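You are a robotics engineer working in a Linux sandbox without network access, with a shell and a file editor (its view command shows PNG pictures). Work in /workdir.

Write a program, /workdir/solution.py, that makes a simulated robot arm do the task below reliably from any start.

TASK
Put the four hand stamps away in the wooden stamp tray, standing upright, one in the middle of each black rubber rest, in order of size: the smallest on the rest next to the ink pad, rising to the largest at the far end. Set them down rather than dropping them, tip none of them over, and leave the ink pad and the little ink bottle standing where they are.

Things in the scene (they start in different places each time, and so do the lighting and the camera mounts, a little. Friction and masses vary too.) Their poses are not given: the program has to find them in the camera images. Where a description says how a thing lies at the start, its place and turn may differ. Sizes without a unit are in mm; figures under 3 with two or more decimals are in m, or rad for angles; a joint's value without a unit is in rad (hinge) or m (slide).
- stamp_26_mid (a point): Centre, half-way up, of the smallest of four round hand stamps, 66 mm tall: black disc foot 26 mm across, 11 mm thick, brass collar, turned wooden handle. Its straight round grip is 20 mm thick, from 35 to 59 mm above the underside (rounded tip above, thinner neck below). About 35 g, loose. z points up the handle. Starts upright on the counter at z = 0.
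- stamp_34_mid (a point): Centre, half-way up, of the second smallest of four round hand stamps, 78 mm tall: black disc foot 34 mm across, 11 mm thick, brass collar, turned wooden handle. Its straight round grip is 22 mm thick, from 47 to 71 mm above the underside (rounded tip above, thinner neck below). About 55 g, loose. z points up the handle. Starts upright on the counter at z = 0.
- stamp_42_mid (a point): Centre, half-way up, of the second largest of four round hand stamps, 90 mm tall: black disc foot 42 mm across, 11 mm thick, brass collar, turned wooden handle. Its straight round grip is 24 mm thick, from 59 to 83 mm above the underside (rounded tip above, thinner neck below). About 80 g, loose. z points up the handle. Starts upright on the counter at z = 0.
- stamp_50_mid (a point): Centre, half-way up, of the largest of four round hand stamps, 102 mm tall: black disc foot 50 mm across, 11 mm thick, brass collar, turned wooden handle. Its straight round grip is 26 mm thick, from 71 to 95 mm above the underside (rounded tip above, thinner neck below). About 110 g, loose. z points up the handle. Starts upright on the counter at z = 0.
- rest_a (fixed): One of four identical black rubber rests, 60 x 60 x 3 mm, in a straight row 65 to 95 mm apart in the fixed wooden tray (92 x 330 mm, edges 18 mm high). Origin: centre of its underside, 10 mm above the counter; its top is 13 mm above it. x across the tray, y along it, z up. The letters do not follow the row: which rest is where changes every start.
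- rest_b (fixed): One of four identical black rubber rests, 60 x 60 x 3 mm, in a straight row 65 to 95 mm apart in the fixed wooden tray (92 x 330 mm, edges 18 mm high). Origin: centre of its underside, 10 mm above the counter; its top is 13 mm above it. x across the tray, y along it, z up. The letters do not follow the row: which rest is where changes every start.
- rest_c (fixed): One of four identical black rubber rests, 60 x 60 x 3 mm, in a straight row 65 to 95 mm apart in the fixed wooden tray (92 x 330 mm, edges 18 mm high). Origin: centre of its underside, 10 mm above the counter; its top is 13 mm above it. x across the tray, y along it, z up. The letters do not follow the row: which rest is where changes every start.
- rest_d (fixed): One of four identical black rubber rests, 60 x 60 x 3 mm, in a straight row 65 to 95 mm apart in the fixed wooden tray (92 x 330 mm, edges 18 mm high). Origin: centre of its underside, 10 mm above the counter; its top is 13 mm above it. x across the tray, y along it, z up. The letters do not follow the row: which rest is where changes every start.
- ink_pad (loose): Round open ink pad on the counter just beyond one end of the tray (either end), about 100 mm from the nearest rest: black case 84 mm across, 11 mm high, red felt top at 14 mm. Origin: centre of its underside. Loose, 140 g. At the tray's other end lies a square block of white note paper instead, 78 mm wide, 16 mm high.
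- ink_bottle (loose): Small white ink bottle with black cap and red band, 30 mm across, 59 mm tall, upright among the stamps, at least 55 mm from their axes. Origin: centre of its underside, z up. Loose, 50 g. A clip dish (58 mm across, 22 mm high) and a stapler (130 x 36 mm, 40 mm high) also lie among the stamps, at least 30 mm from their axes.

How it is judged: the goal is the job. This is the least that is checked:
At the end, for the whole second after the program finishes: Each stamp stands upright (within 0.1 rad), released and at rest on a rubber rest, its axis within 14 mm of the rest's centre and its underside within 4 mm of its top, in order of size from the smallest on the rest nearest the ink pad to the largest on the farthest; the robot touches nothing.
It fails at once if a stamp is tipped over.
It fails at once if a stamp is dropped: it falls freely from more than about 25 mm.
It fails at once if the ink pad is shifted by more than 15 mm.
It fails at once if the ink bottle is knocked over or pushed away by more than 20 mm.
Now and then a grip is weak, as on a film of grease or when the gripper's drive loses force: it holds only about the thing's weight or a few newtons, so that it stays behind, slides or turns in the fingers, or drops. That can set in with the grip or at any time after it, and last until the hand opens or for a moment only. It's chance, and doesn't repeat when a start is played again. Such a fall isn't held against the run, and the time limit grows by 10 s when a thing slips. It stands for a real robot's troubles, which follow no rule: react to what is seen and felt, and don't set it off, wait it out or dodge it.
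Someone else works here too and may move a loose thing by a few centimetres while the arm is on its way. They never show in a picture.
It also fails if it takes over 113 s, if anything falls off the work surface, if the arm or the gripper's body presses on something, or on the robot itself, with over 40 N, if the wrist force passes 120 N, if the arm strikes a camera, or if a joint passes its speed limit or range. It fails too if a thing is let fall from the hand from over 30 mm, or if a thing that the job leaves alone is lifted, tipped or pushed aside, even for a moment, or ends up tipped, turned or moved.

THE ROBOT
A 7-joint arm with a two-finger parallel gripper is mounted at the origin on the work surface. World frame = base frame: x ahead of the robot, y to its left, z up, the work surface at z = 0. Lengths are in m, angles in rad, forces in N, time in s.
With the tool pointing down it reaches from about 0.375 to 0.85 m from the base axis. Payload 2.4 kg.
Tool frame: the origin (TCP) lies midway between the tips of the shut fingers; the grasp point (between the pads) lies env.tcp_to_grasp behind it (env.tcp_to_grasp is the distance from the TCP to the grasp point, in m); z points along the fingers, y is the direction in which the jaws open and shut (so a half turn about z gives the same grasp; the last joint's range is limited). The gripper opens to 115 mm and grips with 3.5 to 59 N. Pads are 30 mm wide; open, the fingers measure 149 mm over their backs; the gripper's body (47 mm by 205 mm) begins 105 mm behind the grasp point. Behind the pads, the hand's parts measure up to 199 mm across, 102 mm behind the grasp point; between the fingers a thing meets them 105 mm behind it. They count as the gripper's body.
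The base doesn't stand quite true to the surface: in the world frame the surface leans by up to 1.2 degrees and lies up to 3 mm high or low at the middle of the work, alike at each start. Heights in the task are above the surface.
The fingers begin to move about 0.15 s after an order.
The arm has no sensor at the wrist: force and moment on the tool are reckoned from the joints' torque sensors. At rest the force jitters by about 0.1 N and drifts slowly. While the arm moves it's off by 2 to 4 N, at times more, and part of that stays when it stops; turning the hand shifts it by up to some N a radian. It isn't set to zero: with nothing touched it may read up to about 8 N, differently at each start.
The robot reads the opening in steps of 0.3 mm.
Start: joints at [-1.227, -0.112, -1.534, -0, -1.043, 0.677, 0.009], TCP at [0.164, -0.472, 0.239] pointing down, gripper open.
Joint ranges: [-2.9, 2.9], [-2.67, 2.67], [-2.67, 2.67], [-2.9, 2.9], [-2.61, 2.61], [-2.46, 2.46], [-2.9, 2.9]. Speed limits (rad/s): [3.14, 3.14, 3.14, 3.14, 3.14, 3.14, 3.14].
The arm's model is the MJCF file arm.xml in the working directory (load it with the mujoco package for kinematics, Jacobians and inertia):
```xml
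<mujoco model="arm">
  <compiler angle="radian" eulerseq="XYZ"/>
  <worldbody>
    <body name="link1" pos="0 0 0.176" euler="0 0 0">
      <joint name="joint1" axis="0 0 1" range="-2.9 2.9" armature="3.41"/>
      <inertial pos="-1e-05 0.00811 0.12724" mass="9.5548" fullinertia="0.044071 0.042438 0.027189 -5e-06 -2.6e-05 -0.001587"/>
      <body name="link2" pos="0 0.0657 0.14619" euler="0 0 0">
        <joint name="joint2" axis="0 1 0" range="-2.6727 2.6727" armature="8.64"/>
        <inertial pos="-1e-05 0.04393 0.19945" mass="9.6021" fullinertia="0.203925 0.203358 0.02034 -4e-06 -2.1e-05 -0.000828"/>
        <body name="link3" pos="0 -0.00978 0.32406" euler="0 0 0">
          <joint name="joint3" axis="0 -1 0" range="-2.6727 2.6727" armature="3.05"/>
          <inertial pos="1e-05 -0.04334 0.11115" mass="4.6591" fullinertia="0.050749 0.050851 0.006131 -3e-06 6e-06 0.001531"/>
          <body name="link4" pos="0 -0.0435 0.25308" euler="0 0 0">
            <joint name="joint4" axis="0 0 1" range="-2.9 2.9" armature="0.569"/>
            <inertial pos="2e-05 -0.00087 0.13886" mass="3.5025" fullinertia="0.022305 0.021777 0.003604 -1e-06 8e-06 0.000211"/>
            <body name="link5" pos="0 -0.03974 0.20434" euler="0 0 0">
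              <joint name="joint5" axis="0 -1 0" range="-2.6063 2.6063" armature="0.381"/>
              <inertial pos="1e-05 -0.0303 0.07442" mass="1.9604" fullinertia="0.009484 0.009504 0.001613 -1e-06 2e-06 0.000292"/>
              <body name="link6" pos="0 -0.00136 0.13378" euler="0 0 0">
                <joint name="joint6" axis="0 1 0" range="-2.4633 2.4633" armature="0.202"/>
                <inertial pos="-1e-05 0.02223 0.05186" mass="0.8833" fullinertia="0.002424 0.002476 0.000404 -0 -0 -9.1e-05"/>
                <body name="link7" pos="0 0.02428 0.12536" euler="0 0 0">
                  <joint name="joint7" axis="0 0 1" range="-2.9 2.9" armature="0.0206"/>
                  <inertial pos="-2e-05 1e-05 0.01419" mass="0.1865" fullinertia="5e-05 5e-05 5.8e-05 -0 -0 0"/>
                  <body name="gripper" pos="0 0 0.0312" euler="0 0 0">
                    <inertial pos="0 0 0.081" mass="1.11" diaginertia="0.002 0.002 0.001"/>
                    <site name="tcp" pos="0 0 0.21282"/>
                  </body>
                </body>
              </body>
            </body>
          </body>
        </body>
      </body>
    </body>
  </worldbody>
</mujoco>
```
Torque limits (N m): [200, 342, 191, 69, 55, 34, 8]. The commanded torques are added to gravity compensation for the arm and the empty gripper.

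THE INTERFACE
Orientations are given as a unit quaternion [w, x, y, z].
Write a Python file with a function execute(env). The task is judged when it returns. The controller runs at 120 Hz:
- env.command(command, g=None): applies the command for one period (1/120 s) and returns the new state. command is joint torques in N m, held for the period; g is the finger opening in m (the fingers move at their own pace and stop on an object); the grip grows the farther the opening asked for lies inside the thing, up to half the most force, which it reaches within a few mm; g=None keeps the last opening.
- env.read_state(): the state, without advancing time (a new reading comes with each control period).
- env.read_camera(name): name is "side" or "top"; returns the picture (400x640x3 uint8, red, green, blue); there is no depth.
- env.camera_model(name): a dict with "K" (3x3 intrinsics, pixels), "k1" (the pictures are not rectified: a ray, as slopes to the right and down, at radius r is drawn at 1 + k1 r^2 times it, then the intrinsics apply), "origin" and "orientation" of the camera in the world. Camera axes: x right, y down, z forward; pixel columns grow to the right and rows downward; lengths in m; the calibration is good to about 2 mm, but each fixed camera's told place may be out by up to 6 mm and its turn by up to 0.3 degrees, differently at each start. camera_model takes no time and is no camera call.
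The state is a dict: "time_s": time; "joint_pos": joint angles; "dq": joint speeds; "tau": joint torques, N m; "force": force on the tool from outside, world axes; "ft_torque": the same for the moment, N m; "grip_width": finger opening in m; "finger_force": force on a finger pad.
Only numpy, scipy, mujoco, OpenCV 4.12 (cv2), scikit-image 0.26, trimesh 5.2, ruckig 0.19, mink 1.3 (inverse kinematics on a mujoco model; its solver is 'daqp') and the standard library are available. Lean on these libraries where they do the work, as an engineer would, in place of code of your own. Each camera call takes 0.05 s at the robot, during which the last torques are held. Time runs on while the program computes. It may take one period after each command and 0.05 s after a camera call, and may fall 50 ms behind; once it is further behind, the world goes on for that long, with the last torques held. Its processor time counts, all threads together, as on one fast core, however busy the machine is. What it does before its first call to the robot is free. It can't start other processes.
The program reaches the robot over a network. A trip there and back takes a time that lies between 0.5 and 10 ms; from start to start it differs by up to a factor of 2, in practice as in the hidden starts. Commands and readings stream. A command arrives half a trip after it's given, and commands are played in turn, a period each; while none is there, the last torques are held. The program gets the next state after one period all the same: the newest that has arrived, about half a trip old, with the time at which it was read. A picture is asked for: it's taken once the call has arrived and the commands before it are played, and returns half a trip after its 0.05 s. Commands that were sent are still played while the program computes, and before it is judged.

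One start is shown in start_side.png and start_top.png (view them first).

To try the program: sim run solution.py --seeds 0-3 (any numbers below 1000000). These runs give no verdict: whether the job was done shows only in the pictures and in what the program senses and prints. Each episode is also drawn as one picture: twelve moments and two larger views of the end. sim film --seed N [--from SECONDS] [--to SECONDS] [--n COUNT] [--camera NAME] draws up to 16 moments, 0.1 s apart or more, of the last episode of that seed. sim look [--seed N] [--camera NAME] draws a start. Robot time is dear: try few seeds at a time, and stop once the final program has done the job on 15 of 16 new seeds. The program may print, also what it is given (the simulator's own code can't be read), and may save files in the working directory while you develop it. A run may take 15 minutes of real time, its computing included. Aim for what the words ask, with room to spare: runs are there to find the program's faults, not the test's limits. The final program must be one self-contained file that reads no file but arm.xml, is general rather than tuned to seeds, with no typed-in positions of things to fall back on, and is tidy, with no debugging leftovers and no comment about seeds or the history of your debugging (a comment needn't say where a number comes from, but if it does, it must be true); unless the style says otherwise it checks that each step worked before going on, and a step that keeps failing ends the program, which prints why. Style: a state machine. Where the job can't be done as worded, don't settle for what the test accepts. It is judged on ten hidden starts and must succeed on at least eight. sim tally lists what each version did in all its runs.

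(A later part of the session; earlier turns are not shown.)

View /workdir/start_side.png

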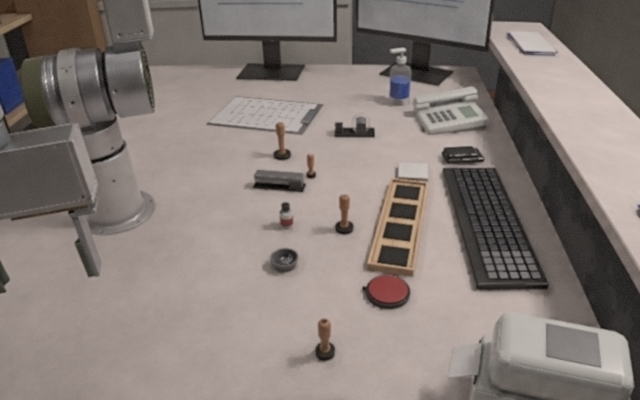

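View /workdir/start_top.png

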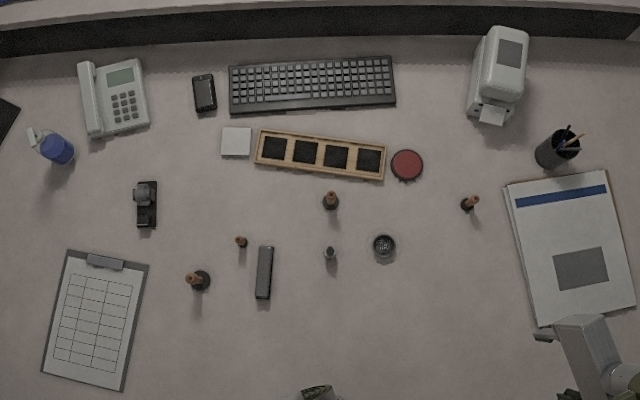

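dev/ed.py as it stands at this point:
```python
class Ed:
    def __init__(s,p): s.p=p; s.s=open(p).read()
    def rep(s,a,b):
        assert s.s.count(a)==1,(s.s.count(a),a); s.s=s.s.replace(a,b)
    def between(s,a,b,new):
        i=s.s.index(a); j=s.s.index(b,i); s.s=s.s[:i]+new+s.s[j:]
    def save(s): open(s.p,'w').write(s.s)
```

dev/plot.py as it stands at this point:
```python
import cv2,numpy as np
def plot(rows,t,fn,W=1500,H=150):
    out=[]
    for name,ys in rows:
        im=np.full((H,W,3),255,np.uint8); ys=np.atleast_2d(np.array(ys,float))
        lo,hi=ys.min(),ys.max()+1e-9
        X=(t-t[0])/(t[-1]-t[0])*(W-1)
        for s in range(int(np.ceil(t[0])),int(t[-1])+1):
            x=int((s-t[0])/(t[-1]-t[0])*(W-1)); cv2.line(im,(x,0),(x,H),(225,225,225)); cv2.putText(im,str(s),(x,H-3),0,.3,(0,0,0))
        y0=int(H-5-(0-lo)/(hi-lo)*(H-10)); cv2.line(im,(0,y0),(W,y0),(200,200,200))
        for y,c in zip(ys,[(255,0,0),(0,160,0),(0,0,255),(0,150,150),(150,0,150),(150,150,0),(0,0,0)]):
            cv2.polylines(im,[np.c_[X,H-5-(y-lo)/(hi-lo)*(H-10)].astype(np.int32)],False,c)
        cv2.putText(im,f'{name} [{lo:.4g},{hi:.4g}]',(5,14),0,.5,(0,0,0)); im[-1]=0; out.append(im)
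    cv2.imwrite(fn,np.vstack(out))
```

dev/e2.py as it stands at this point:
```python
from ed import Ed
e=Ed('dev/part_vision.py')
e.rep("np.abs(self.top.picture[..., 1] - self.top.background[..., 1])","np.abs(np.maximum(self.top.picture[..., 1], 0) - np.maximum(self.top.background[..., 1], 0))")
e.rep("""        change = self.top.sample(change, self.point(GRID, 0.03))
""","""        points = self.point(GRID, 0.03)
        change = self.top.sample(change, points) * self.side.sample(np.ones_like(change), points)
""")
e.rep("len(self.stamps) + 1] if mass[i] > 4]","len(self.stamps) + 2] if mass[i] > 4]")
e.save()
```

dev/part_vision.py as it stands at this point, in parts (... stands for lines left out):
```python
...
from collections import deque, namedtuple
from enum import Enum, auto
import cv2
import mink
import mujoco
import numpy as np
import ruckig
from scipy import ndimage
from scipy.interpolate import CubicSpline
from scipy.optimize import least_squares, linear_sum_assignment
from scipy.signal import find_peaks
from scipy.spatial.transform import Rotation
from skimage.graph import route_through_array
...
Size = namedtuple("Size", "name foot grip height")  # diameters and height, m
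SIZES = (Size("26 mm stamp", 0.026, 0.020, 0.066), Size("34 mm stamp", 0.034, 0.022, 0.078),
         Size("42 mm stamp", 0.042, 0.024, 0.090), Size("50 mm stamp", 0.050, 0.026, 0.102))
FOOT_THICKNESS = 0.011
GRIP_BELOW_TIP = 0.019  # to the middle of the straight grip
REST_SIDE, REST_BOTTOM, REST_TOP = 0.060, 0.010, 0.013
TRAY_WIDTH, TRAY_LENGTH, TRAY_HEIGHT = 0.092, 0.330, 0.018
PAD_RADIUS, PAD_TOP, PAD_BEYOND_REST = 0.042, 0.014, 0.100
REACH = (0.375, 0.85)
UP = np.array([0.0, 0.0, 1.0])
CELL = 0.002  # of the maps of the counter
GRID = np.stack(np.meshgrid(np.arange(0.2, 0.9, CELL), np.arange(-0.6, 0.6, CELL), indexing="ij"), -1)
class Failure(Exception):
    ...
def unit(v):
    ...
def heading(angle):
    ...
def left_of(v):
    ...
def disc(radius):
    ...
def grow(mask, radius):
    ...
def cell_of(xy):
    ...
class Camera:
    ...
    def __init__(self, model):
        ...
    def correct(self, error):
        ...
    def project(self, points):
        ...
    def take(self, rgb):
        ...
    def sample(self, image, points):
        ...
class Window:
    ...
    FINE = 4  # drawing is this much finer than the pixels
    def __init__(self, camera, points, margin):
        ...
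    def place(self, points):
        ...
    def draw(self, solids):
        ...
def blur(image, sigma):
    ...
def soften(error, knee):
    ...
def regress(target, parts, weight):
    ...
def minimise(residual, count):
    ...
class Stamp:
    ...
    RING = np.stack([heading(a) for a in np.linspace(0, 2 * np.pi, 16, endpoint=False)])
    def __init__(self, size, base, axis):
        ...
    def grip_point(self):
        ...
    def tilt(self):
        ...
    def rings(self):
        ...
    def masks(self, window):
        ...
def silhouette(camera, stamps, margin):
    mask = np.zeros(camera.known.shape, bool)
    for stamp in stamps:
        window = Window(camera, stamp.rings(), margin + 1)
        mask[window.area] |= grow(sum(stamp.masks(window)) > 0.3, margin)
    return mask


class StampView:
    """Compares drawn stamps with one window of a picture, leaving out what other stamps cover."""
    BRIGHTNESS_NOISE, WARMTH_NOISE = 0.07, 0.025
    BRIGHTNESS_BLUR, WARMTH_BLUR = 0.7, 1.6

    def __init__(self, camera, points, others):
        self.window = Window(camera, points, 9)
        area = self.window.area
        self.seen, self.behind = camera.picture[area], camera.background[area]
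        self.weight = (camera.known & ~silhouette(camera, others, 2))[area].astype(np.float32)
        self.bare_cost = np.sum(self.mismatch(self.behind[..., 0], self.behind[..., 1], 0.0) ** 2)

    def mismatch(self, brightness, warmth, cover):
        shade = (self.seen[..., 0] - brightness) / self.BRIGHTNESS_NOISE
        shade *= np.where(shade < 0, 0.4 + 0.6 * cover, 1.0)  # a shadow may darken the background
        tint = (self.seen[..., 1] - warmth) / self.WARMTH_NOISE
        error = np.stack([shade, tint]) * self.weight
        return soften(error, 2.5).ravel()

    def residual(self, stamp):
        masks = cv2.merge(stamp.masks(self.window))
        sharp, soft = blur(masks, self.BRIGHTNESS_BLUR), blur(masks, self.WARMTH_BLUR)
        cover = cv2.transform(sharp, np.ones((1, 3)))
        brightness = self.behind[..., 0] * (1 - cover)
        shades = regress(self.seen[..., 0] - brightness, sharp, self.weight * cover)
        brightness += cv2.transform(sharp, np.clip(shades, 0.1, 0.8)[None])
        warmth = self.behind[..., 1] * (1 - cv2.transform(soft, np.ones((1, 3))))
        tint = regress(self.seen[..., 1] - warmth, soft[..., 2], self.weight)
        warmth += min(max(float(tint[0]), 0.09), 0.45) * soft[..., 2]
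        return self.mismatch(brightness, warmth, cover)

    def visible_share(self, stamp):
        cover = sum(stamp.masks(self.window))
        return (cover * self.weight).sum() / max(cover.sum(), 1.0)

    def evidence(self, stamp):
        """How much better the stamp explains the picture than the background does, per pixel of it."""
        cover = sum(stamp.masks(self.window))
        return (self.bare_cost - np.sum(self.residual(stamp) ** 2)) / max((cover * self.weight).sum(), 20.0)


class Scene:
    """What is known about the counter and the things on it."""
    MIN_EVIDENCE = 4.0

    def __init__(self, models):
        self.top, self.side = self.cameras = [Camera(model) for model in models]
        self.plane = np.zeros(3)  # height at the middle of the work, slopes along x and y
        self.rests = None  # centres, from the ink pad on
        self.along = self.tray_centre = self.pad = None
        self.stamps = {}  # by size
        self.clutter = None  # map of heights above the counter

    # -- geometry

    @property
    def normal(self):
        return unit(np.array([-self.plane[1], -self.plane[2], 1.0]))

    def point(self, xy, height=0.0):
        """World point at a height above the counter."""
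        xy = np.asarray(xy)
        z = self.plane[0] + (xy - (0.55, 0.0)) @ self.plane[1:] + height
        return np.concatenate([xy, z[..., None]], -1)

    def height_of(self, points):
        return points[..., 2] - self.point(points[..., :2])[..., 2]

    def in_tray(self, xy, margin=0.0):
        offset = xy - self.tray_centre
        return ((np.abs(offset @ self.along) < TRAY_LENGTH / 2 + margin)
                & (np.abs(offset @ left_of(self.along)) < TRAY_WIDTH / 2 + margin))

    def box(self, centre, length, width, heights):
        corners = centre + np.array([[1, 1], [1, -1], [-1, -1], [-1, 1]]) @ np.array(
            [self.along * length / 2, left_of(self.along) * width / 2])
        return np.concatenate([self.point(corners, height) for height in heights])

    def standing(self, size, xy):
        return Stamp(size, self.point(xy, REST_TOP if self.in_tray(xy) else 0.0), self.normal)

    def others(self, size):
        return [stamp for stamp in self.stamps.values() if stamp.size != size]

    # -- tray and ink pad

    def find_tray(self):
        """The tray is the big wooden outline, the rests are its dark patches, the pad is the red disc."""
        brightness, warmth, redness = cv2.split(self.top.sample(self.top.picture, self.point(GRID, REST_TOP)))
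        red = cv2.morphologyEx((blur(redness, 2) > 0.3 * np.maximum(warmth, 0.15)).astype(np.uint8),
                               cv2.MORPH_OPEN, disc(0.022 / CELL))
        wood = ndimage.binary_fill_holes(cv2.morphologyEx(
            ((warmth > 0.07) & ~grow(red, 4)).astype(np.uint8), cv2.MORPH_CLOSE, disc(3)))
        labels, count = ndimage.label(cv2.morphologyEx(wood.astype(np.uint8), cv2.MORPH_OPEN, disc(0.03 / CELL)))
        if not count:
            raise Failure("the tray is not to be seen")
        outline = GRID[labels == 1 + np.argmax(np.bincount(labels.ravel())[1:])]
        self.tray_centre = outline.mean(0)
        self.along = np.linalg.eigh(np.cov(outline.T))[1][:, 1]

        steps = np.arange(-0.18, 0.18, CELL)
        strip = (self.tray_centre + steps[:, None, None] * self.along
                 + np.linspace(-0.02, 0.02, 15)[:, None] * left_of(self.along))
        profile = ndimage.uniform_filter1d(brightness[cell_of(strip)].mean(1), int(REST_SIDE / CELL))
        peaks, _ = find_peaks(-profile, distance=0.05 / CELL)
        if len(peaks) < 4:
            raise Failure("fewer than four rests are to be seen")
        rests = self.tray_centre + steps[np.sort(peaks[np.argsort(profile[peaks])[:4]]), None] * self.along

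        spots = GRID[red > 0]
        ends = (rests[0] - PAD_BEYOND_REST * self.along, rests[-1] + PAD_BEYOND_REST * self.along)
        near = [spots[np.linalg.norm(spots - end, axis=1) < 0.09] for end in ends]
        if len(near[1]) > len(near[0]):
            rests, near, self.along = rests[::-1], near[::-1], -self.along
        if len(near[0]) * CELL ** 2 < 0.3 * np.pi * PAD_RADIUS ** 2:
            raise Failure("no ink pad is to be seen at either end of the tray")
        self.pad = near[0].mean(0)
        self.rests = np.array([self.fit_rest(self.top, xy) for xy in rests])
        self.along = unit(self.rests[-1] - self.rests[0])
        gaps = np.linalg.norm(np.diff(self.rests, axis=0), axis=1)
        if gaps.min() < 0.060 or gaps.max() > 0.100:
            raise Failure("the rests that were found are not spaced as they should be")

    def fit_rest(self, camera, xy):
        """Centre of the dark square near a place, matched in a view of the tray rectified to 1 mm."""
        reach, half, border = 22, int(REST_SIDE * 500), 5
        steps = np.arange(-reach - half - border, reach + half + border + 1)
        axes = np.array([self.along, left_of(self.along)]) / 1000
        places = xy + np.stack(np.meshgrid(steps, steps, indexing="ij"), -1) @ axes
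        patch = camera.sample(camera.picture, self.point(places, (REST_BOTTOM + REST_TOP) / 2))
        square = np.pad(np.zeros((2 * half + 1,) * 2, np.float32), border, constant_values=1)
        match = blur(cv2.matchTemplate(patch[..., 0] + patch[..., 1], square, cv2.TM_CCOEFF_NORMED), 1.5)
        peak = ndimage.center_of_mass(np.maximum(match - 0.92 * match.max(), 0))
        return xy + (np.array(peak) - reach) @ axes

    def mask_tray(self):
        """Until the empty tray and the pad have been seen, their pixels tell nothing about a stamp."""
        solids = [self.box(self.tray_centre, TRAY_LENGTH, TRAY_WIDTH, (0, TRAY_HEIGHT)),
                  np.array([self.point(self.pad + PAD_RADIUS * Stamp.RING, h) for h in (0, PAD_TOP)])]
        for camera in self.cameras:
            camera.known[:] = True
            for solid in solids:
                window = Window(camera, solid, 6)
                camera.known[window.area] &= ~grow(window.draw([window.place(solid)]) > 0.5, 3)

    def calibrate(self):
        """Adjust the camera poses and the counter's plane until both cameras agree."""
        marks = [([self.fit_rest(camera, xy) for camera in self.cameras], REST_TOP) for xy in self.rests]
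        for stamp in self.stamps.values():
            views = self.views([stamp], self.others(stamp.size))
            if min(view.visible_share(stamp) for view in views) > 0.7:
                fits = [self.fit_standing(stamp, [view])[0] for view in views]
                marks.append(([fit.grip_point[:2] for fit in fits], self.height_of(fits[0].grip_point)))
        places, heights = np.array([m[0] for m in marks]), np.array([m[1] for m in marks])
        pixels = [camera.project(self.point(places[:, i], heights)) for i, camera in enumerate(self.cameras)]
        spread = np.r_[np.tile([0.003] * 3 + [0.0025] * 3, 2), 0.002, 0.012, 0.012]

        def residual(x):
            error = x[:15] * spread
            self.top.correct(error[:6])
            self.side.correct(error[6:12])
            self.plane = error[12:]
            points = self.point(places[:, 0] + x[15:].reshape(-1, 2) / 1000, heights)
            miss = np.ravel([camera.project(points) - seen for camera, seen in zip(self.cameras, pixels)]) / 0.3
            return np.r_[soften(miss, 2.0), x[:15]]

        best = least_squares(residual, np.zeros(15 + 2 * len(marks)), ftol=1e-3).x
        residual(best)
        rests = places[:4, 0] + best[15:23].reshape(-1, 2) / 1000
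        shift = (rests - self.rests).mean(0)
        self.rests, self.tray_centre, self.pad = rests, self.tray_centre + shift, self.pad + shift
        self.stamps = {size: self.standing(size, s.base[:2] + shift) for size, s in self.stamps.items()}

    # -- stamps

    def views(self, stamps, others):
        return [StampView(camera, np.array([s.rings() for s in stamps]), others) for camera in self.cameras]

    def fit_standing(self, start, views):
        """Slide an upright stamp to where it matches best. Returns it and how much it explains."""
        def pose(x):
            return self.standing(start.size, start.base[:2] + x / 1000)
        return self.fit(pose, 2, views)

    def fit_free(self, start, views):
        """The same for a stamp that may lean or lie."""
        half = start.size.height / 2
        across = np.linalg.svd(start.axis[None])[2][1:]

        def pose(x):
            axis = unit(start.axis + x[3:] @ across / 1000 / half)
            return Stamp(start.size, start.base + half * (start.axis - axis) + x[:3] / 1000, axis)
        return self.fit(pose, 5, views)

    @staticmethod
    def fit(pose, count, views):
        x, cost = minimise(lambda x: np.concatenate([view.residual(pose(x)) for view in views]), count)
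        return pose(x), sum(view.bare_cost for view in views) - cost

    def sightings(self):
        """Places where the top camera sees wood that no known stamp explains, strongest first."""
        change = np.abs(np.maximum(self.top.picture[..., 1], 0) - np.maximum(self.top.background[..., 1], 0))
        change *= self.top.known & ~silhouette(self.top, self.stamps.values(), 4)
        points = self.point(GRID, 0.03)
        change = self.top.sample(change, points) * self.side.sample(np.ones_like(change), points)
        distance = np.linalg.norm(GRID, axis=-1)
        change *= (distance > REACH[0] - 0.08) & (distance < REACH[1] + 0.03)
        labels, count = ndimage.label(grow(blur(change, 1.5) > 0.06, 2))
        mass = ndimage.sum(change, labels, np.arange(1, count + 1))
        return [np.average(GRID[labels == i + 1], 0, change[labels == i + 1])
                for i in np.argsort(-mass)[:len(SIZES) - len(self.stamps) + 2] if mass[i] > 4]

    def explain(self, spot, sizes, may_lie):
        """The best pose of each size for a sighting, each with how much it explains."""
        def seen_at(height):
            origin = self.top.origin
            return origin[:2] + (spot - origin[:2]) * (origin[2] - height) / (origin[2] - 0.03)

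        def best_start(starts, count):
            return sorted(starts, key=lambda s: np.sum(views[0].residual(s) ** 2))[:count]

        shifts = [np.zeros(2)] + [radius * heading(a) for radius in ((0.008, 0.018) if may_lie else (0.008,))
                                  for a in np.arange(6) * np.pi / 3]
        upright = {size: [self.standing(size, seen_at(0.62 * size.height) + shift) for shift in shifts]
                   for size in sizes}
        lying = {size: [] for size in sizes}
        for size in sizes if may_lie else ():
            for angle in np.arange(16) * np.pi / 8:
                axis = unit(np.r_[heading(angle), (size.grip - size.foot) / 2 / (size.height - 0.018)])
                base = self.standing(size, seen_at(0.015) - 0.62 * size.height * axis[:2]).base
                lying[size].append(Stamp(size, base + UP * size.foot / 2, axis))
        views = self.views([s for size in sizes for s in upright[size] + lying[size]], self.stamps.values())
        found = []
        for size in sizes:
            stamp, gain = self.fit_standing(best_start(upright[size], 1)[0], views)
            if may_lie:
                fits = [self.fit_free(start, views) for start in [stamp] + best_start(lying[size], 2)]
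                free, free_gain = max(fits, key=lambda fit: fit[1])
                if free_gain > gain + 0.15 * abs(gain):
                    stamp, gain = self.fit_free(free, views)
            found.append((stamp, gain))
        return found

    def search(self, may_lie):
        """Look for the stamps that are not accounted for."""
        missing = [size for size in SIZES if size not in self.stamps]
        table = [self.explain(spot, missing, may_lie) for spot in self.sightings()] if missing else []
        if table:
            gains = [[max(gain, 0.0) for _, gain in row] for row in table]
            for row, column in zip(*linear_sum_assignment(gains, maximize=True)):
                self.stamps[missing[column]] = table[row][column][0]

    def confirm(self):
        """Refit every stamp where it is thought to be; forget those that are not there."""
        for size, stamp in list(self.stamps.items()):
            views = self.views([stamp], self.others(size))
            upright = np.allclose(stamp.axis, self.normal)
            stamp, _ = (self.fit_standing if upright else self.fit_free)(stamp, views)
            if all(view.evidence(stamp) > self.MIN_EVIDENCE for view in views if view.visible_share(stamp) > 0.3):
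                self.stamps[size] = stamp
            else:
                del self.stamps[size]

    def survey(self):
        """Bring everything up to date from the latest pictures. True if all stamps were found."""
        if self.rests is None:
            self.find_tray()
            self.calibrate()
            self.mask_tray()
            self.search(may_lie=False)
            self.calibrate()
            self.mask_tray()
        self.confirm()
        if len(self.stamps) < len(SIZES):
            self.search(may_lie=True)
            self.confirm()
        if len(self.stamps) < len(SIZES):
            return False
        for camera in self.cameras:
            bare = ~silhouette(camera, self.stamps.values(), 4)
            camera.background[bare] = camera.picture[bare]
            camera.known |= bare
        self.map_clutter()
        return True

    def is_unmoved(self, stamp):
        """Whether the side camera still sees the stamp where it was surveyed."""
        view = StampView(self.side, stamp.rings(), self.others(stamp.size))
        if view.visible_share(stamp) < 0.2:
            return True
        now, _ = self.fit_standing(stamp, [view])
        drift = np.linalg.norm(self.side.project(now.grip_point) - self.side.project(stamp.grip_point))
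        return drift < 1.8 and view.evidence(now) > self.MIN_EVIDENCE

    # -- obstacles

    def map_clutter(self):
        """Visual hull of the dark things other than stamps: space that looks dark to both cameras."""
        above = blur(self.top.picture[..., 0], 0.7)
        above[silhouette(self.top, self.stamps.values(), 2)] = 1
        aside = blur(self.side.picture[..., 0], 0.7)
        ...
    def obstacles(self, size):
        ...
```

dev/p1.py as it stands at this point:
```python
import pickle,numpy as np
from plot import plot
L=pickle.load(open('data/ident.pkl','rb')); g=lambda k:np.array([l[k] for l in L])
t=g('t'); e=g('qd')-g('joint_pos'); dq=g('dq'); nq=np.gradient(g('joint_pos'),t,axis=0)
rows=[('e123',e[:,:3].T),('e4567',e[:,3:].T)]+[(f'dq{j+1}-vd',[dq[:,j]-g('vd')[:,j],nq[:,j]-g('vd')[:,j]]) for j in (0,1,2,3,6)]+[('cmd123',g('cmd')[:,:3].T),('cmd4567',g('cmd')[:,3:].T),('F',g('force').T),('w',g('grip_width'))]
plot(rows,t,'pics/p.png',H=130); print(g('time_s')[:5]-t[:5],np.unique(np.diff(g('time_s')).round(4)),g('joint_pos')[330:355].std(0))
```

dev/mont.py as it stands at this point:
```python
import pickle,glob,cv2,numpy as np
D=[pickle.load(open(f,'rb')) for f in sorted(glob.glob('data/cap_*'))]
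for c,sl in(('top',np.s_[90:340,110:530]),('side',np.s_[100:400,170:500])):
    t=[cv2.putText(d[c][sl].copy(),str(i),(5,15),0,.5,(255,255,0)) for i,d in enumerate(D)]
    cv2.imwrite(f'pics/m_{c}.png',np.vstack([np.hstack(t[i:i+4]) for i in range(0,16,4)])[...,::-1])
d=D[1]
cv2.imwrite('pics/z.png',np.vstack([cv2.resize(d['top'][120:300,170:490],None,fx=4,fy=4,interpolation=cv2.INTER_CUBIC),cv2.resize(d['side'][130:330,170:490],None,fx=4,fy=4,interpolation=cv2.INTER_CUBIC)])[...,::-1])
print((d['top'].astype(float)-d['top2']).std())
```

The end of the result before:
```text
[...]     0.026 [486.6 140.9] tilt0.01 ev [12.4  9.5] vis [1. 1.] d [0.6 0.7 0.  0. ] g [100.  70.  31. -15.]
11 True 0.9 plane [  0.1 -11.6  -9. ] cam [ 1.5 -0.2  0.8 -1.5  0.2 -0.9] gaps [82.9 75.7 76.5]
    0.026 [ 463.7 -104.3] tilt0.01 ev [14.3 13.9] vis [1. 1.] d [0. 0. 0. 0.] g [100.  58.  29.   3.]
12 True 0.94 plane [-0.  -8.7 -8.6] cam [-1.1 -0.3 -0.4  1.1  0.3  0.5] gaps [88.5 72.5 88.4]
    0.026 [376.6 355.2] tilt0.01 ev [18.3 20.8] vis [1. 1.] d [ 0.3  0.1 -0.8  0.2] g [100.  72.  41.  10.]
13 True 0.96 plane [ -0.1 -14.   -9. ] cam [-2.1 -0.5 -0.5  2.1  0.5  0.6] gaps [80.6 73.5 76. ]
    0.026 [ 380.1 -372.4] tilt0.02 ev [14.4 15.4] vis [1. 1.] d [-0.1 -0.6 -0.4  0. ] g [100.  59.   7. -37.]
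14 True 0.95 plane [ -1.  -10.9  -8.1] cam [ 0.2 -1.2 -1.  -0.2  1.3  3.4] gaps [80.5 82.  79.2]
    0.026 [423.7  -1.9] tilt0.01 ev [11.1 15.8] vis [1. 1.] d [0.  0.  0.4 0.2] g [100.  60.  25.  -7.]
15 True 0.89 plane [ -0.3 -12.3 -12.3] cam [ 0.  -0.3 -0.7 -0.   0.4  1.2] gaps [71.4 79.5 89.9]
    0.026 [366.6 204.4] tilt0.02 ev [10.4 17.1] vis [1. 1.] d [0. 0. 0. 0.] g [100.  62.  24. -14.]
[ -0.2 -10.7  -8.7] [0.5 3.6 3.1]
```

```bash
cd /workdir; cat > dev/part_rest.py <<'E'


# ------------------------------------------------------------------ arm

def tool_axes(yaw, tilt):
    """Tool pointing down with its jaws along the yaw direction, then tilted about the jaw axis."""
    return Rotation.from_euler("ZX", [yaw, tilt]).as_matrix() @ np.array([[0, 1, 0], [1, 0, 0], [0, 0, -1.0]])


def line(start, end):
    """Poses are (x, y, z) of the grasp point, yaw and tilt."""
    change = np.abs(end - start)
    return np.linspace(start, end, 4 + int(max(change[:3].max() / 0.015, change[3:].max() / 0.08)))


def arc(start, end):
    """Like a line, but swinging round the base."""
    poses = line(start, end)
    radius, angle = (np.linspace(f(start[1], start[0]), f(end[1], end[0]), len(poses)) for f in (np.hypot, np.arctan2))
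    poses[:, :2] = (radius * heading(angle)).T
    return poses


def raised(pose, height):
    return pose + np.array([0, 0, height, 0, 0])


class Arm:
    """Joint servo for elastic joints with heavy friction, Cartesian moves and the gripper."""
    PERIOD = 1 / 120
    STIFFNESS = np.array([1400, 2400, 1200, 250, 180, 90, 9.0])
    DAMPING = np.array([140, 280, 120, 21, 14, 7, 0.7])
    FRICTION = np.array([8.0, 15.0, 10.0, 1.9, 2.2, 1.5, 0.3])
    TORQUE_LIMIT = 0.5 * np.array([200, 342, 191, 69, 55, 34, 8])
    JOINT_SPEED = 1.4
    JOINT_MARGIN = 0.15

    def __init__(self, env):
        self.env = env
        self.model = mujoco.MjModel.from_xml_path("arm.xml")
        self.model.opt.gravity[:] = 0
        self.model.site("tcp").pos[2] -= env.tcp_to_grasp
        self.data = mujoco.MjData(self.model)
        self.configuration = mink.Configuration(self.model)
        self.hand_task = mink.FrameTask("tcp", "site", position_cost=1.0, orientation_cost=0.4)
        self.posture_task = mink.PostureTask(self.model, cost=0.003, gain=0.1)
        self.limits = [mink.ConfigurationLimit(self.model)]

        self.state = env.read_state()
        self.target = self.state["joint_pos"].copy()
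        self.posture = self.target.copy()
        self.start_angle = self.target[0]
        self.integral = np.zeros(7)
        self.opening = self.state["grip_width"]
        self.forces = deque([self.state["force"]] * 48, maxlen=48)
        position, axes = self.frame(self.target)
        self.pose = np.r_[position, np.arctan2(axes[1, 1], axes[0, 1]), 0.0]  # where the hand is told to be

    # -- kinematics

    def frame(self, joints):
        self.data.qpos[:] = joints
        mujoco.mj_kinematics(self.model, self.data)
        return self.data.site_xpos[0].copy(), self.data.site_xmat[0].reshape(3, 3).copy()

    @property
    def position(self):
        return self.frame(self.state["joint_pos"])[0]

    def solve(self, poses, start):
        """Joint angles along a path that begins at the start angles, or None if it is out of reach."""
        self.configuration.update(start)
        path = [start]
        for pose in poses[1:]:
            turn = mink.SO3.from_matrix(tool_axes(*pose[3:]))
            self.hand_task.set_target(mink.SE3.from_rotation_and_translation(turn, pose[:3]))
            self.posture[[0, 6]] = path[-1][[0, 6]]
            self.posture_task.set_target(self.posture)
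            for _ in range(2):
                step = mink.solve_ik(self.configuration, [self.hand_task, self.posture_task], 1.0, "daqp",
                                     damping=1e-5, limits=self.limits)
                self.configuration.integrate_inplace(step, 1.0)
            path.append(self.configuration.q)
            if (np.linalg.norm(self.hand_task.compute_error(self.configuration)) > 0.002
                    or np.any(np.abs(path[-1]) > self.model.jnt_range[:, 1] - self.JOINT_MARGIN)):
                return None
        return np.array(path)

    # -- servo

    def send(self, torque):
        self.state = self.env.command(np.clip(torque, -self.TORQUE_LIMIT, self.TORQUE_LIMIT), self.opening)
        self.forces.append(self.state["force"])

    def servo(self, speed=np.zeros(7), acceleration=np.zeros(7)):
        error = self.target - self.state["joint_pos"]
        self.integral = np.clip(self.integral + 4 * self.STIFFNESS * error * self.PERIOD,
                                -0.7 * self.FRICTION, 0.7 * self.FRICTION)
        self.data.qpos[:], self.data.qvel[:], self.data.qacc[:] = self.target, speed, acceleration
        mujoco.mj_inverse(self.model, self.data)
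        self.send(self.data.qfrc_inverse + self.STIFFNESS * error + self.DAMPING * (speed - self.state["dq"])
                  + 0.75 * self.FRICTION * np.tanh((speed + 4 * error) / 0.005) + self.integral)

    def rest(self, duration):
        """Stand still on gravity compensation and friction alone, as is safe while the program computes."""
        self.integral[:] = 0
        for _ in range(max(1, round(duration / self.PERIOD))):
            self.send(np.zeros(7))

    def settle(self, tolerance=0.0007, patience=0.6):
        goal = self.frame(self.target)[0]
        for tick in range(round(patience / self.PERIOD)):
            self.servo()
            if tick > 6 and np.linalg.norm(self.position - goal) < tolerance and np.abs(self.state["dq"]).max() < 0.02:
                break

    def move(self, poses, speed, acceleration=1.2, guard=None, tolerance=0.0007):
        """Follow a path. If the guard fires the arm stops short, and False is returned."""
        self.rest(0)
        path = self.solve(poses, self.target)
        if path is None:
            raise Failure("a move is out of the arm's reach")
        # The path is laid out over the time it would take at full speed; ruckig ramps that clock.
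        spans = np.hypot(np.linalg.norm(np.diff(poses[:, :3], axis=0), axis=1) / speed,
                         np.abs(np.diff(path, axis=0)).max(1) / self.JOINT_SPEED)
        knots = np.r_[0, np.cumsum(spans + 1e-4)]
        curve = CubicSpline(knots, np.c_[path, poses], bc_type="natural")
        clock, wish, now = ruckig.Ruckig(1, self.PERIOD), ruckig.InputParameter(1), ruckig.OutputParameter(1)
        wish.current_position, wish.target_position, wish.max_velocity = [0.0], [knots[-1]], [1.0]
        wish.max_acceleration, wish.max_jerk = [acceleration / speed], [6 * acceleration / speed]
        completed, working = True, True
        while working:
            working = clock.update(wish, now) == ruckig.Result.Working
            now.pass_to_input(wish)
            s, rate, ramp = now.new_position[0], now.new_velocity[0], now.new_acceleration[0]
            self.target, self.pose = np.split(curve(s), [7])
            slope, bend = curve(s, 1)[:7], curve(s, 2)[:7]
            self.servo(slope * rate, slope * ramp + bend * rate ** 2)
            if completed and guard and guard():
                completed = False
                wish.control_interface = ruckig.ControlInterface.Velocity
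                wish.max_acceleration, wish.max_jerk = [2.0 / speed], [60.0 / speed]
        self.settle(tolerance, 0.6 if completed else 0.1)
        return completed

    def move_to(self, pose, speed, **options):
        return self.move(line(self.pose, pose), speed, **options)

    # -- touch and gripper

    def push(self):
        """How much the upward force on the hand has risen in the last moments."""
        lift = np.array(self.forces)[:, 2]
        return lift[-3:].mean() - np.median(lift[:24])

    @property
    def width(self):
        return self.state["grip_width"]

    def set_fingers(self, opening, speed):
        """Move the fingers gently and wait until they stand still."""
        self.opening = self.width
        widths = deque(maxlen=24)
        for _ in range(round(3 / self.PERIOD)):
            self.opening += np.clip(opening - self.opening, -speed * self.PERIOD, speed * self.PERIOD)
            self.servo()
            if abs(opening - self.opening) < 1e-6:
                widths.append(self.width)
            if len(widths) == widths.maxlen and np.ptp(list(widths)[-10:]) < 0.0004:
                break


# ------------------------------------------------------------------ planning

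def hand_points(opening, fingertip):
    """Points on the fingers, the gripper's body and the wrist, in the tool frame about the grasp point."""
    def block(xs, ys, zs):
        return np.stack(np.meshgrid(xs, ys, zs), -1).reshape(-1, 3)

    finger = opening / 2 + np.linspace(0, 0.017, 4)
    return np.concatenate([
        block(np.linspace(-0.015, 0.015, 6), np.r_[finger, -finger], [fingertip, -0.02, -0.06]),
        block(np.linspace(-0.024, 0.024, 5), np.linspace(-0.103, 0.103, 17), [-0.102, -0.135, -0.17]),
        block(np.linspace(-0.055, 0.055, 7), np.linspace(-0.055, 0.055, 7), [-0.21, -0.25, -0.29, -0.33])])


class Clearance:
    """Scores how near points come to the obstacles: 0 is well clear, 100 or more is touching."""
    MARGINS = ((0.0, 100.0), (0.006, 3.0), (0.014, 0.3))

    def __init__(self, scene, heights):
        self.scene = scene
        self.maps = [cv2.dilate(heights, disc(margin / CELL)) for margin, _ in self.MARGINS]

    def cost(self, points):
        cells, above = cell_of(points[:, :2]), self.scene.height_of(points)
        return sum(weight * np.count_nonzero((heights[cells] > 0) & (heights[cells] + margin / 2 > above))
                   for heights, (margin, weight) in zip(self.maps, self.MARGINS))


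def plan_carry(heights, size, start, end):
    """A route across the counter that keeps away from tall things, and the height the foot needs on it."""
    lowest, step = 0.045, 3
    radius = max(size.foot / 2, size.grip / 2 + 0.020) + 0.008
    needed = np.maximum(cv2.dilate(heights, disc(radius / CELL)) + 0.012, lowest)
    cost = 1 + 150 * blur(needed - lowest, 4)
    distance = np.linalg.norm(GRID, axis=-1)
    cost[(distance < REACH[0] + 0.01) | (distance > REACH[1] - 0.06)] += 30
    ends = [np.array(cell_of(xy)) // step for xy in (start, end)]
    cells = np.array(route_through_array(cost[::step, ::step], *ends)[0])
    route = np.vstack([start, GRID[::step, ::step][tuple(cells[1:-1].T)].reshape(-1, 2), end])
    route = ndimage.gaussian_filter1d(np.pad(route, ((16, 16), (0, 0)), "reflect", reflect_type="odd"), 4, axis=0)[16:-16]
    height = needed[cell_of(route)].max()
    return route[np.linspace(0, len(route) - 1, 2 + len(route) // 2).round().astype(int)], height


# ------------------------------------------------------------------ the job

class State(Enum):
    SURVEY = auto()
    APPROACH = auto()
    GRASP = auto()
    CARRY = auto()
    SET_DOWN = auto()
    RETREAT = auto()
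    DONE = auto()


# One pick and place: the stamp as seen, the hand's poses and opening, where the stamp will stand,
# and the hand's path in between. Poses are in the cameras' frame.
Plan = namedtuple("Plan", "stamp pick opening place result carry")


class Job:
    TIME_LIMIT = 113.0
    CYCLE_TIME = 16.0
    MAX_TRIES = 5
    WELL_PLACED, ACCEPTABLE = 0.005, 0.010
    UPRIGHT, FALLEN = 0.07, 0.25
    TRAVEL_HEIGHT = 0.18
    SQUEEZE = 0.012  # how far inside the grip the fingers are sent
    TOUCH_FORCE = 5.0

    def __init__(self, env):
        self.env = env
        self.arm = Arm(env)
        self.scene = Scene([env.camera_model("top"), env.camera_model("side")])
        self.park = self.arm.pose.copy()
        self.tries = dict.fromkeys(SIZES, 0)
        self.plan = self.last_placed = None
        self.offset = np.zeros(5)  # from a pose in the cameras' frame to the same in the arm's
        self.offset_rows = [np.array([0.3, 0, 0]), np.array([0, 0.3, 0])]  # prior: no offset

    def run(self):
        steps = {State.SURVEY: self.survey, State.APPROACH: self.approach, State.GRASP: self.grasp,
                 State.CARRY: self.carry, State.SET_DOWN: self.set_down, State.RETREAT: self.retreat}
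        state = State.SURVEY
        try:
            while state is not State.DONE:
                state = steps[state]()
        except Failure as failure:
            self.say(f"giving up in {state.name}: {failure}")
        self.arm.rest(0.1)

    def say(self, text):
        print(f"{self.arm.state['time_s']:5.1f} s  {text}")

    def look(self, *names):
        self.arm.rest(0.05)
        for name in names:
            getattr(self.scene, name).take(self.env.read_camera(name))

    # -- states

    def survey(self):
        """With the arm parked out of sight, find everything and decide what is next."""
        for _ in range(3):
            self.look("top", "side")
            if self.scene.survey():
                break
            self.arm.rest(0.5)
        else:
            raise Failure("cannot find the " + ", ".join(s.name for s in SIZES if s not in self.scene.stamps))
        self.arm.rest(0)
        self.learn_offset()

        time_left = self.TIME_LIMIT - self.arm.state["time_s"]
        todo = [size for size in reversed(SIZES) if not self.is_placed(size, self.ACCEPTABLE)]
        if not todo and time_left > 1.5 * self.CYCLE_TIME:
            todo = [size for size in SIZES if not self.is_placed(size, self.WELL_PLACED) and self.tries[size] < 3]
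        if not todo:
            self.say("done; off centre by " + ", ".join(f"{1000 * self.miss(size):.1f}" for size in SIZES) + " mm")
            return State.DONE
        for size in todo:
            if self.tries[size] >= self.MAX_TRIES:
                raise Failure(f"the {size.name} is still not in place after {self.MAX_TRIES} tries")
            stamp = self.scene.stamps[size]
            self.plan = self.plan_righting(stamp) if stamp.tilt > self.FALLEN else self.plan_placing(stamp)
            if self.plan:
                self.tries[size] += 1
                return State.APPROACH
        raise Failure("no stamp that is out of place can be reached and put away safely")

    def approach(self):
        """Hover just over the stamp and make sure that nothing has been moved meanwhile."""
        stamp, pick = self.plan.stamp, self.plan.pick + self.offset
        self.arm.opening = self.plan.opening
        self.arm.move(arc(self.arm.pose, self.overhead(pick)), 0.7, tolerance=0.003)
        if not self.arm.move_to(raised(pick, 0.055), 0.25, tolerance=0.002, guard=self.bumped):
            return self.abandon("bumped into something above the stamp")
        before = self.scene.side.picture
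        self.look("side")
        if not self.scene.is_unmoved(stamp) or self.scene.has_changed(before):
            return self.abandon("something has been moved")
        return State.GRASP

    def grasp(self):
        size, pick = self.plan.stamp.size, self.plan.pick + self.offset
        if not self.arm.move_to(pick, 0.06, guard=self.touched):
            if self.arm.position[2] - pick[2] > 0.008:
                return self.abandon(f"touched something on the way down to the {size.name}")
            self.arm.move_to(raised(self.arm.pose, 0.003), 0.03)
        self.arm.set_fingers(size.grip - self.SQUEEZE, 0.06)
        if abs(self.arm.width - size.grip) > 0.0017:
            width = self.arm.width
            self.arm.set_fingers(self.plan.opening, 0.06)
            return self.abandon(f"the fingers closed to {1000 * width:.1f} mm on the {size.name}")
        self.picked_at = self.arm.position
        return State.CARRY

    def carry(self):
        poses = self.plan.carry + self.offset
        if not (self.arm.move_to(poses[0], 0.15, acceleration=0.8, guard=self.lost, tolerance=0.003)
                and self.arm.move(poses, 0.18, acceleration=0.6, guard=self.lost)):
            return self.abandon(f"the {self.plan.stamp.size.name} slipped out of the fingers")
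        return State.SET_DOWN

    def set_down(self):
        """Lower until the support is felt, which comes early if the stamp has slid in the fingers."""
        size, place = self.plan.stamp.size, self.plan.place + self.offset
        if self.arm.pose[2] - place[2] > 0.04:
            self.arm.move_to(raised(place, 0.03), 0.15, guard=self.lost, tolerance=0.002)
        felt = not self.arm.move_to(raised(place, -0.006), 0.025, guard=lambda: self.touched() or self.lost())
        if self.lost():
            return self.abandon(f"the {size.name} slipped out of the fingers")
        position = self.arm.position
        self.arm.set_fingers(size.grip + 0.02, 0.05)
        self.scene.stamps[size] = self.plan.result
        if felt and self.plan.stamp.tilt < self.UPRIGHT:
            self.last_placed = position
        self.say(f"set down the {size.name}, " + (f"touch at {1000 * (position[2] - place[2]):+.1f} mm"
                                                  if felt else "no touch felt"))
        return State.RETREAT

    def retreat(self):
        if self.lost() and self.arm.opening < self.plan.stamp.size.grip:
            self.arm.set_fingers(self.plan.opening, 0.1)
        self.arm.move_to(self.overhead(self.arm.pose), 0.3, tolerance=0.005)
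        self.arm.move(arc(self.arm.pose, self.park), 0.7, tolerance=0.005)
        return State.SURVEY

    def abandon(self, reason):
        self.say(reason + "; looking again")
        return State.RETREAT

    # -- checks

    def touched(self):
        return self.arm.push() > self.TOUCH_FORCE

    def bumped(self):
        return self.arm.push() > 3 * self.TOUCH_FORCE

    def lost(self):
        return self.arm.width < self.plan.stamp.size.grip - 0.75 * self.SQUEEZE

    def rest_of(self, size):
        return self.scene.rests[SIZES.index(size)]

    def miss(self, size):
        return np.linalg.norm(self.scene.stamps[size].base[:2] - self.rest_of(size))

    def is_placed(self, size, tolerance):
        return self.miss(size) < tolerance and self.scene.stamps[size].tilt < self.UPRIGHT

    def learn_offset(self):
        """A stamp just set down shows how far the cameras' frame lies from the arm's.

        Along the jaws it stands where the hand was; across them it has kept its place on the pads."""
        placed_at, self.last_placed = self.last_placed, None
        if placed_at is None:
            return
        stamp = self.scene.stamps[self.plan.stamp.size]
        before = (self.picked_at - self.plan.stamp.grip_point)[:2]
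        after = (placed_at - stamp.grip_point)[:2]
        if stamp.tilt < self.UPRIGHT and np.linalg.norm(after - self.offset[:2]) < 0.02:
            jaws = heading(self.plan.place[3])
            pads_before, pads_after = left_of(heading(self.plan.pick[3])), left_of(jaws)
            self.offset_rows += [np.r_[jaws, jaws @ after],
                                 np.r_[pads_after - pads_before, pads_after @ after - pads_before @ before]]
            rows = np.array(self.offset_rows)
            self.offset[:2] = np.linalg.lstsq(rows[:, :2], rows[:, 2], rcond=None)[0]

    # -- plans

    def overhead(self, pose):
        return raised(pose, max(self.TRAVEL_HEIGHT - pose[2], 0.001))

    def hand_at(self, pose, opening):
        return pose[:3] + hand_points(opening, self.env.tcp_to_grasp) @ tool_axes(*pose[3:]).T

    def is_reachable(self, plan):
        joints, above = self.arm.target, self.overhead(plan.pick)
        for poses in (arc(self.arm.pose, above), line(above, plan.pick), line(plan.pick, plan.carry[0]),
                      plan.carry, line(plan.carry[-1], plan.place)):
            path = self.arm.solve(poses, joints)
            if path is None:
                return False
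            joints = path[-1]
        return True

    def plan_placing(self, stamp):
        """Take a standing stamp to its rest, with the jaws turned clear of its neighbours."""
        size, rest = stamp.size, self.rest_of(stamp.size)
        if any(np.linalg.norm(other.rings()[..., :2] - rest, axis=-1).min() < size.foot / 2 + 0.004
               for other in self.scene.others(size)):
            return None
        heights = self.scene.obstacles(size)
        clearance = Clearance(self.scene, heights)
        result = self.scene.standing(size, rest)
        across = np.arctan(-self.scene.along[0] / self.scene.along[1])
        options = []
        for turn in np.linspace(-np.pi / 2, np.pi / 2, 19):
            for slack, penalty in ((0.030, 0.0), (0.018, 6.0)):
                pick = np.r_[stamp.grip_point, across + turn, 0.0]
                cost = clearance.cost(self.hand_at(pick, size.grip + slack)) + 2 * abs(turn) + penalty
                options.append((cost, pick, size.grip + slack))
        route, height = plan_carry(heights, size, stamp.grip_point[:2], result.grip_point[:2])
        route = self.scene.point(route, height + size.height - GRIP_BELOW_TIP)
        for _, pick, opening in sorted(options, key=lambda option: option[0])[:6]:
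            for flip in (0.0, np.pi):
                start, place = pick + [0, 0, 0, flip, 0], np.r_[result.grip_point, across + flip, 0.0]
                carry = np.c_[route, np.linspace(start[3:], place[3:], len(route))]
                plan = Plan(stamp, start, opening, place, result, carry)
                if self.is_reachable(plan):
                    return plan
        return None

    def plan_righting(self, stamp):
        return None


def execute(env):
    Job(env).run()
E
cat > dev/e3.py <<'E'
from ed import Ed
e=Ed('dev/part_vision.py')
e.rep("""    # -- obstacles
""",'''    def has_changed(self, before):
        """Whether wood or red has turned up in the side view next to where some was before."""
        was, now = before[..., 1] > 0.05, self.side.picture[..., 1] > 0.10
        counter = self.side.project(self.point(GRID[::20, ::20], 0.03))
        counter = counter[np.abs(GRID[::20, ::20, 1]) < 0.45]
        region = np.zeros(was.shape, np.uint8)
        cv2.fillConvexPoly(region, cv2.convexHull(counter.astype(np.int32)), 1)
        return np.count_nonzero(now & ~grow(was, 1) & grow(was & (region > 0), 20)) > 15

    # -- obstacles
''')
e.rep("""        now, _ = self.fit_standing(stamp, [view])""","""        now, _ = self.fit(lambda x: Stamp(stamp.size, stamp.base + np.r_[x, 0] / 1000, stamp.axis), 2, [view])""")
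e.save()
E
python dev/e3.py; cat dev/part_vision.py dev/part_rest.py > solution.py
cat > dev/wrap_tail.py <<'E'

import pickle, time as _t
class Rec:
    def __init__(s, env): s.e=env; s.tcp_to_grasp=env.tcp_to_grasp; s.L=[]; s.I=[]; s.job=None
    def read_state(s): return s.e.read_state()
    def camera_model(s,n): return s.e.camera_model(n)
    def read_camera(s,n):
        im=s.e.read_camera(n); s.I.append((s.L[-1]['time_s'],n,im)); return im
    def command(s,c,g=None):
        st=s.e.command(c,g); s.L.append(dict(st,cmd=c,g=g,qd=s.job.arm.target.copy(),pose=s.job.arm.pose.copy())); return st
def execute(env):
    r=Rec(env); r.job=J=Job(r)
    ap=J.approach
    def approach():
        p=J.plan; J.say(f'  plan {p.stamp.size.name} tilt {p.stamp.tilt:.2f} pick {p.pick.round(3)} open {p.opening:.3f} place {p.place.round(3)} carry {p.carry[0,2]-p.pick[2]:.3f} off {(J.offset[:2]*1000).round(1)} miss {[round(J.miss(z)*1000,1) for z in SIZES if J.miss(z)<.03]}'.replace('np.float64','')); return ap()
    J.approach=approach
    try:
        if 'sabotage' in globals(): sabotage(J)
        J.run()
    finally:
        fn='/workdir/data/run_%d.pkl'%(_t.time_ns()//1000%10**10); print(fn)
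        pickle.dump(dict(L=r.L,I=r.I,m=[env.camera_model(n) for n in('top','side')]),open(fn,'wb'))
E
cat > dev/go.sh <<'E'
cd /workdir; cat solution.py dev/wrap_tail.py $2 > dev/w.py; sim run dev/w.py --seeds $1
E
cat > dev/p3.py <<'E'
import pickle,numpy as np,sys,mujoco
from plot import plot
R=pickle.load(open(sys.argv[1],'rb')); L=[l for l in R['L'] if float(sys.argv[2])<=l['time_s']<=float(sys.argv[3])]; g=lambda k:np.array([l[k] for l in L])
m=mujoco.MjModel.from_xml_path('arm.xml'); d=mujoco.MjData(m)
def fk(q): d.qpos[:]=q; mujoco.mj_kinematics(m,d); return d.site_xpos[0].copy()
t=g('time_s'); P=np.array([fk(q) for q in g('joint_pos')]); Pd=np.array([fk(q) for q in g('qd')]); e=g('qd')-g('joint_pos')
plot([('z',P[:,2]),('err mm',((P-Pd)*1000).clip(-5,5).T),('e mrad',(e*1000).clip(-10,10).T),('dq',g('dq').T),('cmd123',g('cmd')[:,:3].T),('cmd4567',g('cmd')[:,3:].T),('Fz',g('force')[:,2]),('Fxy',g('force')[:,:2].T),('w',[g('grip_width').clip(0,.06),g('g').clip(0,.06)]),('ff',g('finger_force'))],t,'pics/p.png',H=140)
E
cat > dev/dry.py <<'E'
import pickle,glob,sys,time,numpy as np
sys.path.insert(0,'.')
from solution import *
class E:
    tcp_to_grasp=.0115
    def __init__(s,d): s.d=d
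    def read_state(s): return s.d['state']
    def command(s,*a): return s.d['state']
    def camera_model(s,n): return s.d[n+'_m']
    def read_camera(s,n): return s.d[n]
if __name__=='__main__':
  for f in sorted(glob.glob('data/cap_*')):
    J=Job(E(pickle.load(open(f,'rb')))); J.look('top','side'); J.scene.survey(); o=[]
    for z in SIZES[::-1]:
        t=time.process_time(); p=J.plan_placing(J.scene.stamps[z]); t=time.process_time()-t
        if p is None: o.append(None); continue
        c=Clearance(J.scene,J.scene.obstacles(z)).cost(J.hand_at(p.pick,p.opening))
        o.append(f'yaw{p.pick[3]:5.2f}/{p.place[3]:5.2f} o{p.opening-z.grip:.3f} c{c:3.0f} h{p.carry[0,2]-p.pick[2]:.3f} t{t:.2f}'); J.scene.stamps[z]=p.result
    print(*o,sep=' | ')
E
OMP_NUM_THREADS=1 python dev/dry.py
```

```text
yaw-0.15/-0.15 o0.030 c  0 h0.045 t0.10 | yaw-0.15/-0.15 o0.030 c  0 h0.060 t0.07 | yaw-0.15/-0.15 o0.030 c  0 h0.060 t0.07 | yaw-0.15/-0.15 o0.030 c  0 h0.045 t0.08
yaw 0.23/ 0.23 o0.030 c  0 h0.045 t0.08 | yaw 0.23/ 0.23 o0.030 c  0 h0.045 t0.08 | yaw 0.40/ 0.23 o0.030 c  0 h0.076 t0.10 | yaw 0.23/ 0.23 o0.030 c  0 h0.045 t0.07
yaw 0.04/ 0.04 o0.030 c  0 h0.045 t0.09 | yaw 0.04/ 0.04 o0.030 c  0 h0.045 t0.08 | yaw 0.04/ 0.04 o0.030 c  0 h0.045 t0.08 | yaw 0.04/ 0.04 o0.030 c  0 h0.045 t0.07
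yaw-0.34/-0.34 o0.030 c  0 h0.045 t0.08 | yaw-0.52/-0.34 o0.030 c  0 h0.045 t0.08 | yaw-0.34/-0.34 o0.030 c  0 h0.045 t0.08 | yaw-0.34/-0.34 o0.030 c  0 h0.045 t0.10
yaw-0.07/-0.07 o0.030 c  0 h0.045 t0.09 | yaw-0.07/-0.07 o0.030 c  0 h0.045 t0.08 | yaw-0.07/-0.07 o0.030 c  0 h0.045 t0.08 | yaw-0.07/-0.07 o0.030 c  0 h0.045 t0.08
yaw 0.05/ 0.05 o0.030 c  0 h0.045 t0.08 | yaw 0.05/ 0.05 o0.030 c  0 h0.045 t0.07 | yaw 1.62/ 3.19 o0.030 c  1 h0.076 t0.12 | yaw 0.05/ 0.05 o0.030 c  0 h0.045 t0.10
yaw-0.21/-0.21 o0.030 c  0 h0.045 t0.08 | yaw-1.26/-0.21 o0.030 c  0 h0.076 t0.09 | yaw-0.21/-0.21 o0.030 c  0 h0.078 t0.10 | yaw-0.21/-0.21 o0.030 c  0 h0.045 t0.08
yaw-0.15/-0.15 o0.030 c  0 h0.045 t0.07 | yaw-0.15/-0.15 o0.030 c  0 h0.045 t0.07 | yaw-0.15/-0.15 o0.030 c  0 h0.045 t0.08 | yaw-0.15/-0.15 o0.030 c  0 h0.045 t0.09
yaw 0.29/ 0.29 o0.030 c  0 h0.045 t0.09 | yaw 0.29/ 0.29 o0.030 c  0 h0.045 t0.07 | yaw 1.34/ 0.29 o0.030 c  0 h0.068 t0.09 | yaw 0.29/ 0.29 o0.030 c  0 h0.076 t0.08
yaw 0.17/ 0.17 o0.030 c  0 h0.045 t0.08 | yaw 0.17/ 0.17 o0.030 c  0 h0.045 t0.08 | yaw 0.17/ 0.17 o0.030 c  0 h0.045 t0.09 | yaw 0.17/ 0.17 o0.030 c  0 h0.045 t0.08
yaw 0.03/ 0.03 o0.030 c  0 h0.045 t0.08 | yaw 0.03/ 0.03 o0.030 c  0 h0.045 t0.07 | yaw 0.03/ 0.03 o0.030 c  0 h0.045 t0.10 | yaw 0.03/ 0.03 o0.030 c  0 h0.045 t0.08
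yaw-0.15/-0.15 o0.030 c  0 h0.045 t0.08 | yaw-0.50/-0.15 o0.030 c  0 h0.076 t0.09 | yaw-0.15/-0.15 o0.030 c  0 h0.045 t0.09 | yaw-0.15/-0.15 o0.030 c  0 h0.045 t0.07
yaw 0.11/ 0.11 o0.030 c  0 h0.045 t0.08 | yaw 0.11/ 0.11 o0.030 c  0 h0.045 t0.08 | yaw 0.11/ 0.11 o0.030 c  0 h0.045 t0.07 | yaw 0.11/ 0.11 o0.030 c  0 h0.045 t0.09
yaw-0.25/-0.25 o0.030 c  0 h0.045 t0.08 | yaw-0.25/-0.25 o0.030 c  0 h0.045 t0.09 | yaw-0.25/-0.25 o0.030 c  0 h0.045 t0.07 | yaw-0.25/-0.25 o0.030 c  0 h0.045 t0.07
yaw 0.40/ 0.40 o0.030 c  1 h0.076 t0.08 | yaw 0.40/ 0.40 o0.030 c  0 h0.045 t0.08 | yaw 0.57/ 0.40 o0.030 c  0 h0.045 t0.09 | yaw 0.40/ 0.40 o0.030 c  0 h0.045 t0.09
yaw-0.46/-0.11 o0.030 c  0 h0.076 t0.08 | yaw-0.11/-0.11 o0.030 c  0 h0.045 t0.07 | yaw-0.11/-0.11 o0.030 c  0 h0.045 t0.08 | yaw 2.16/ 3.03 o0.030 c  0 h0.045 t0.10
```

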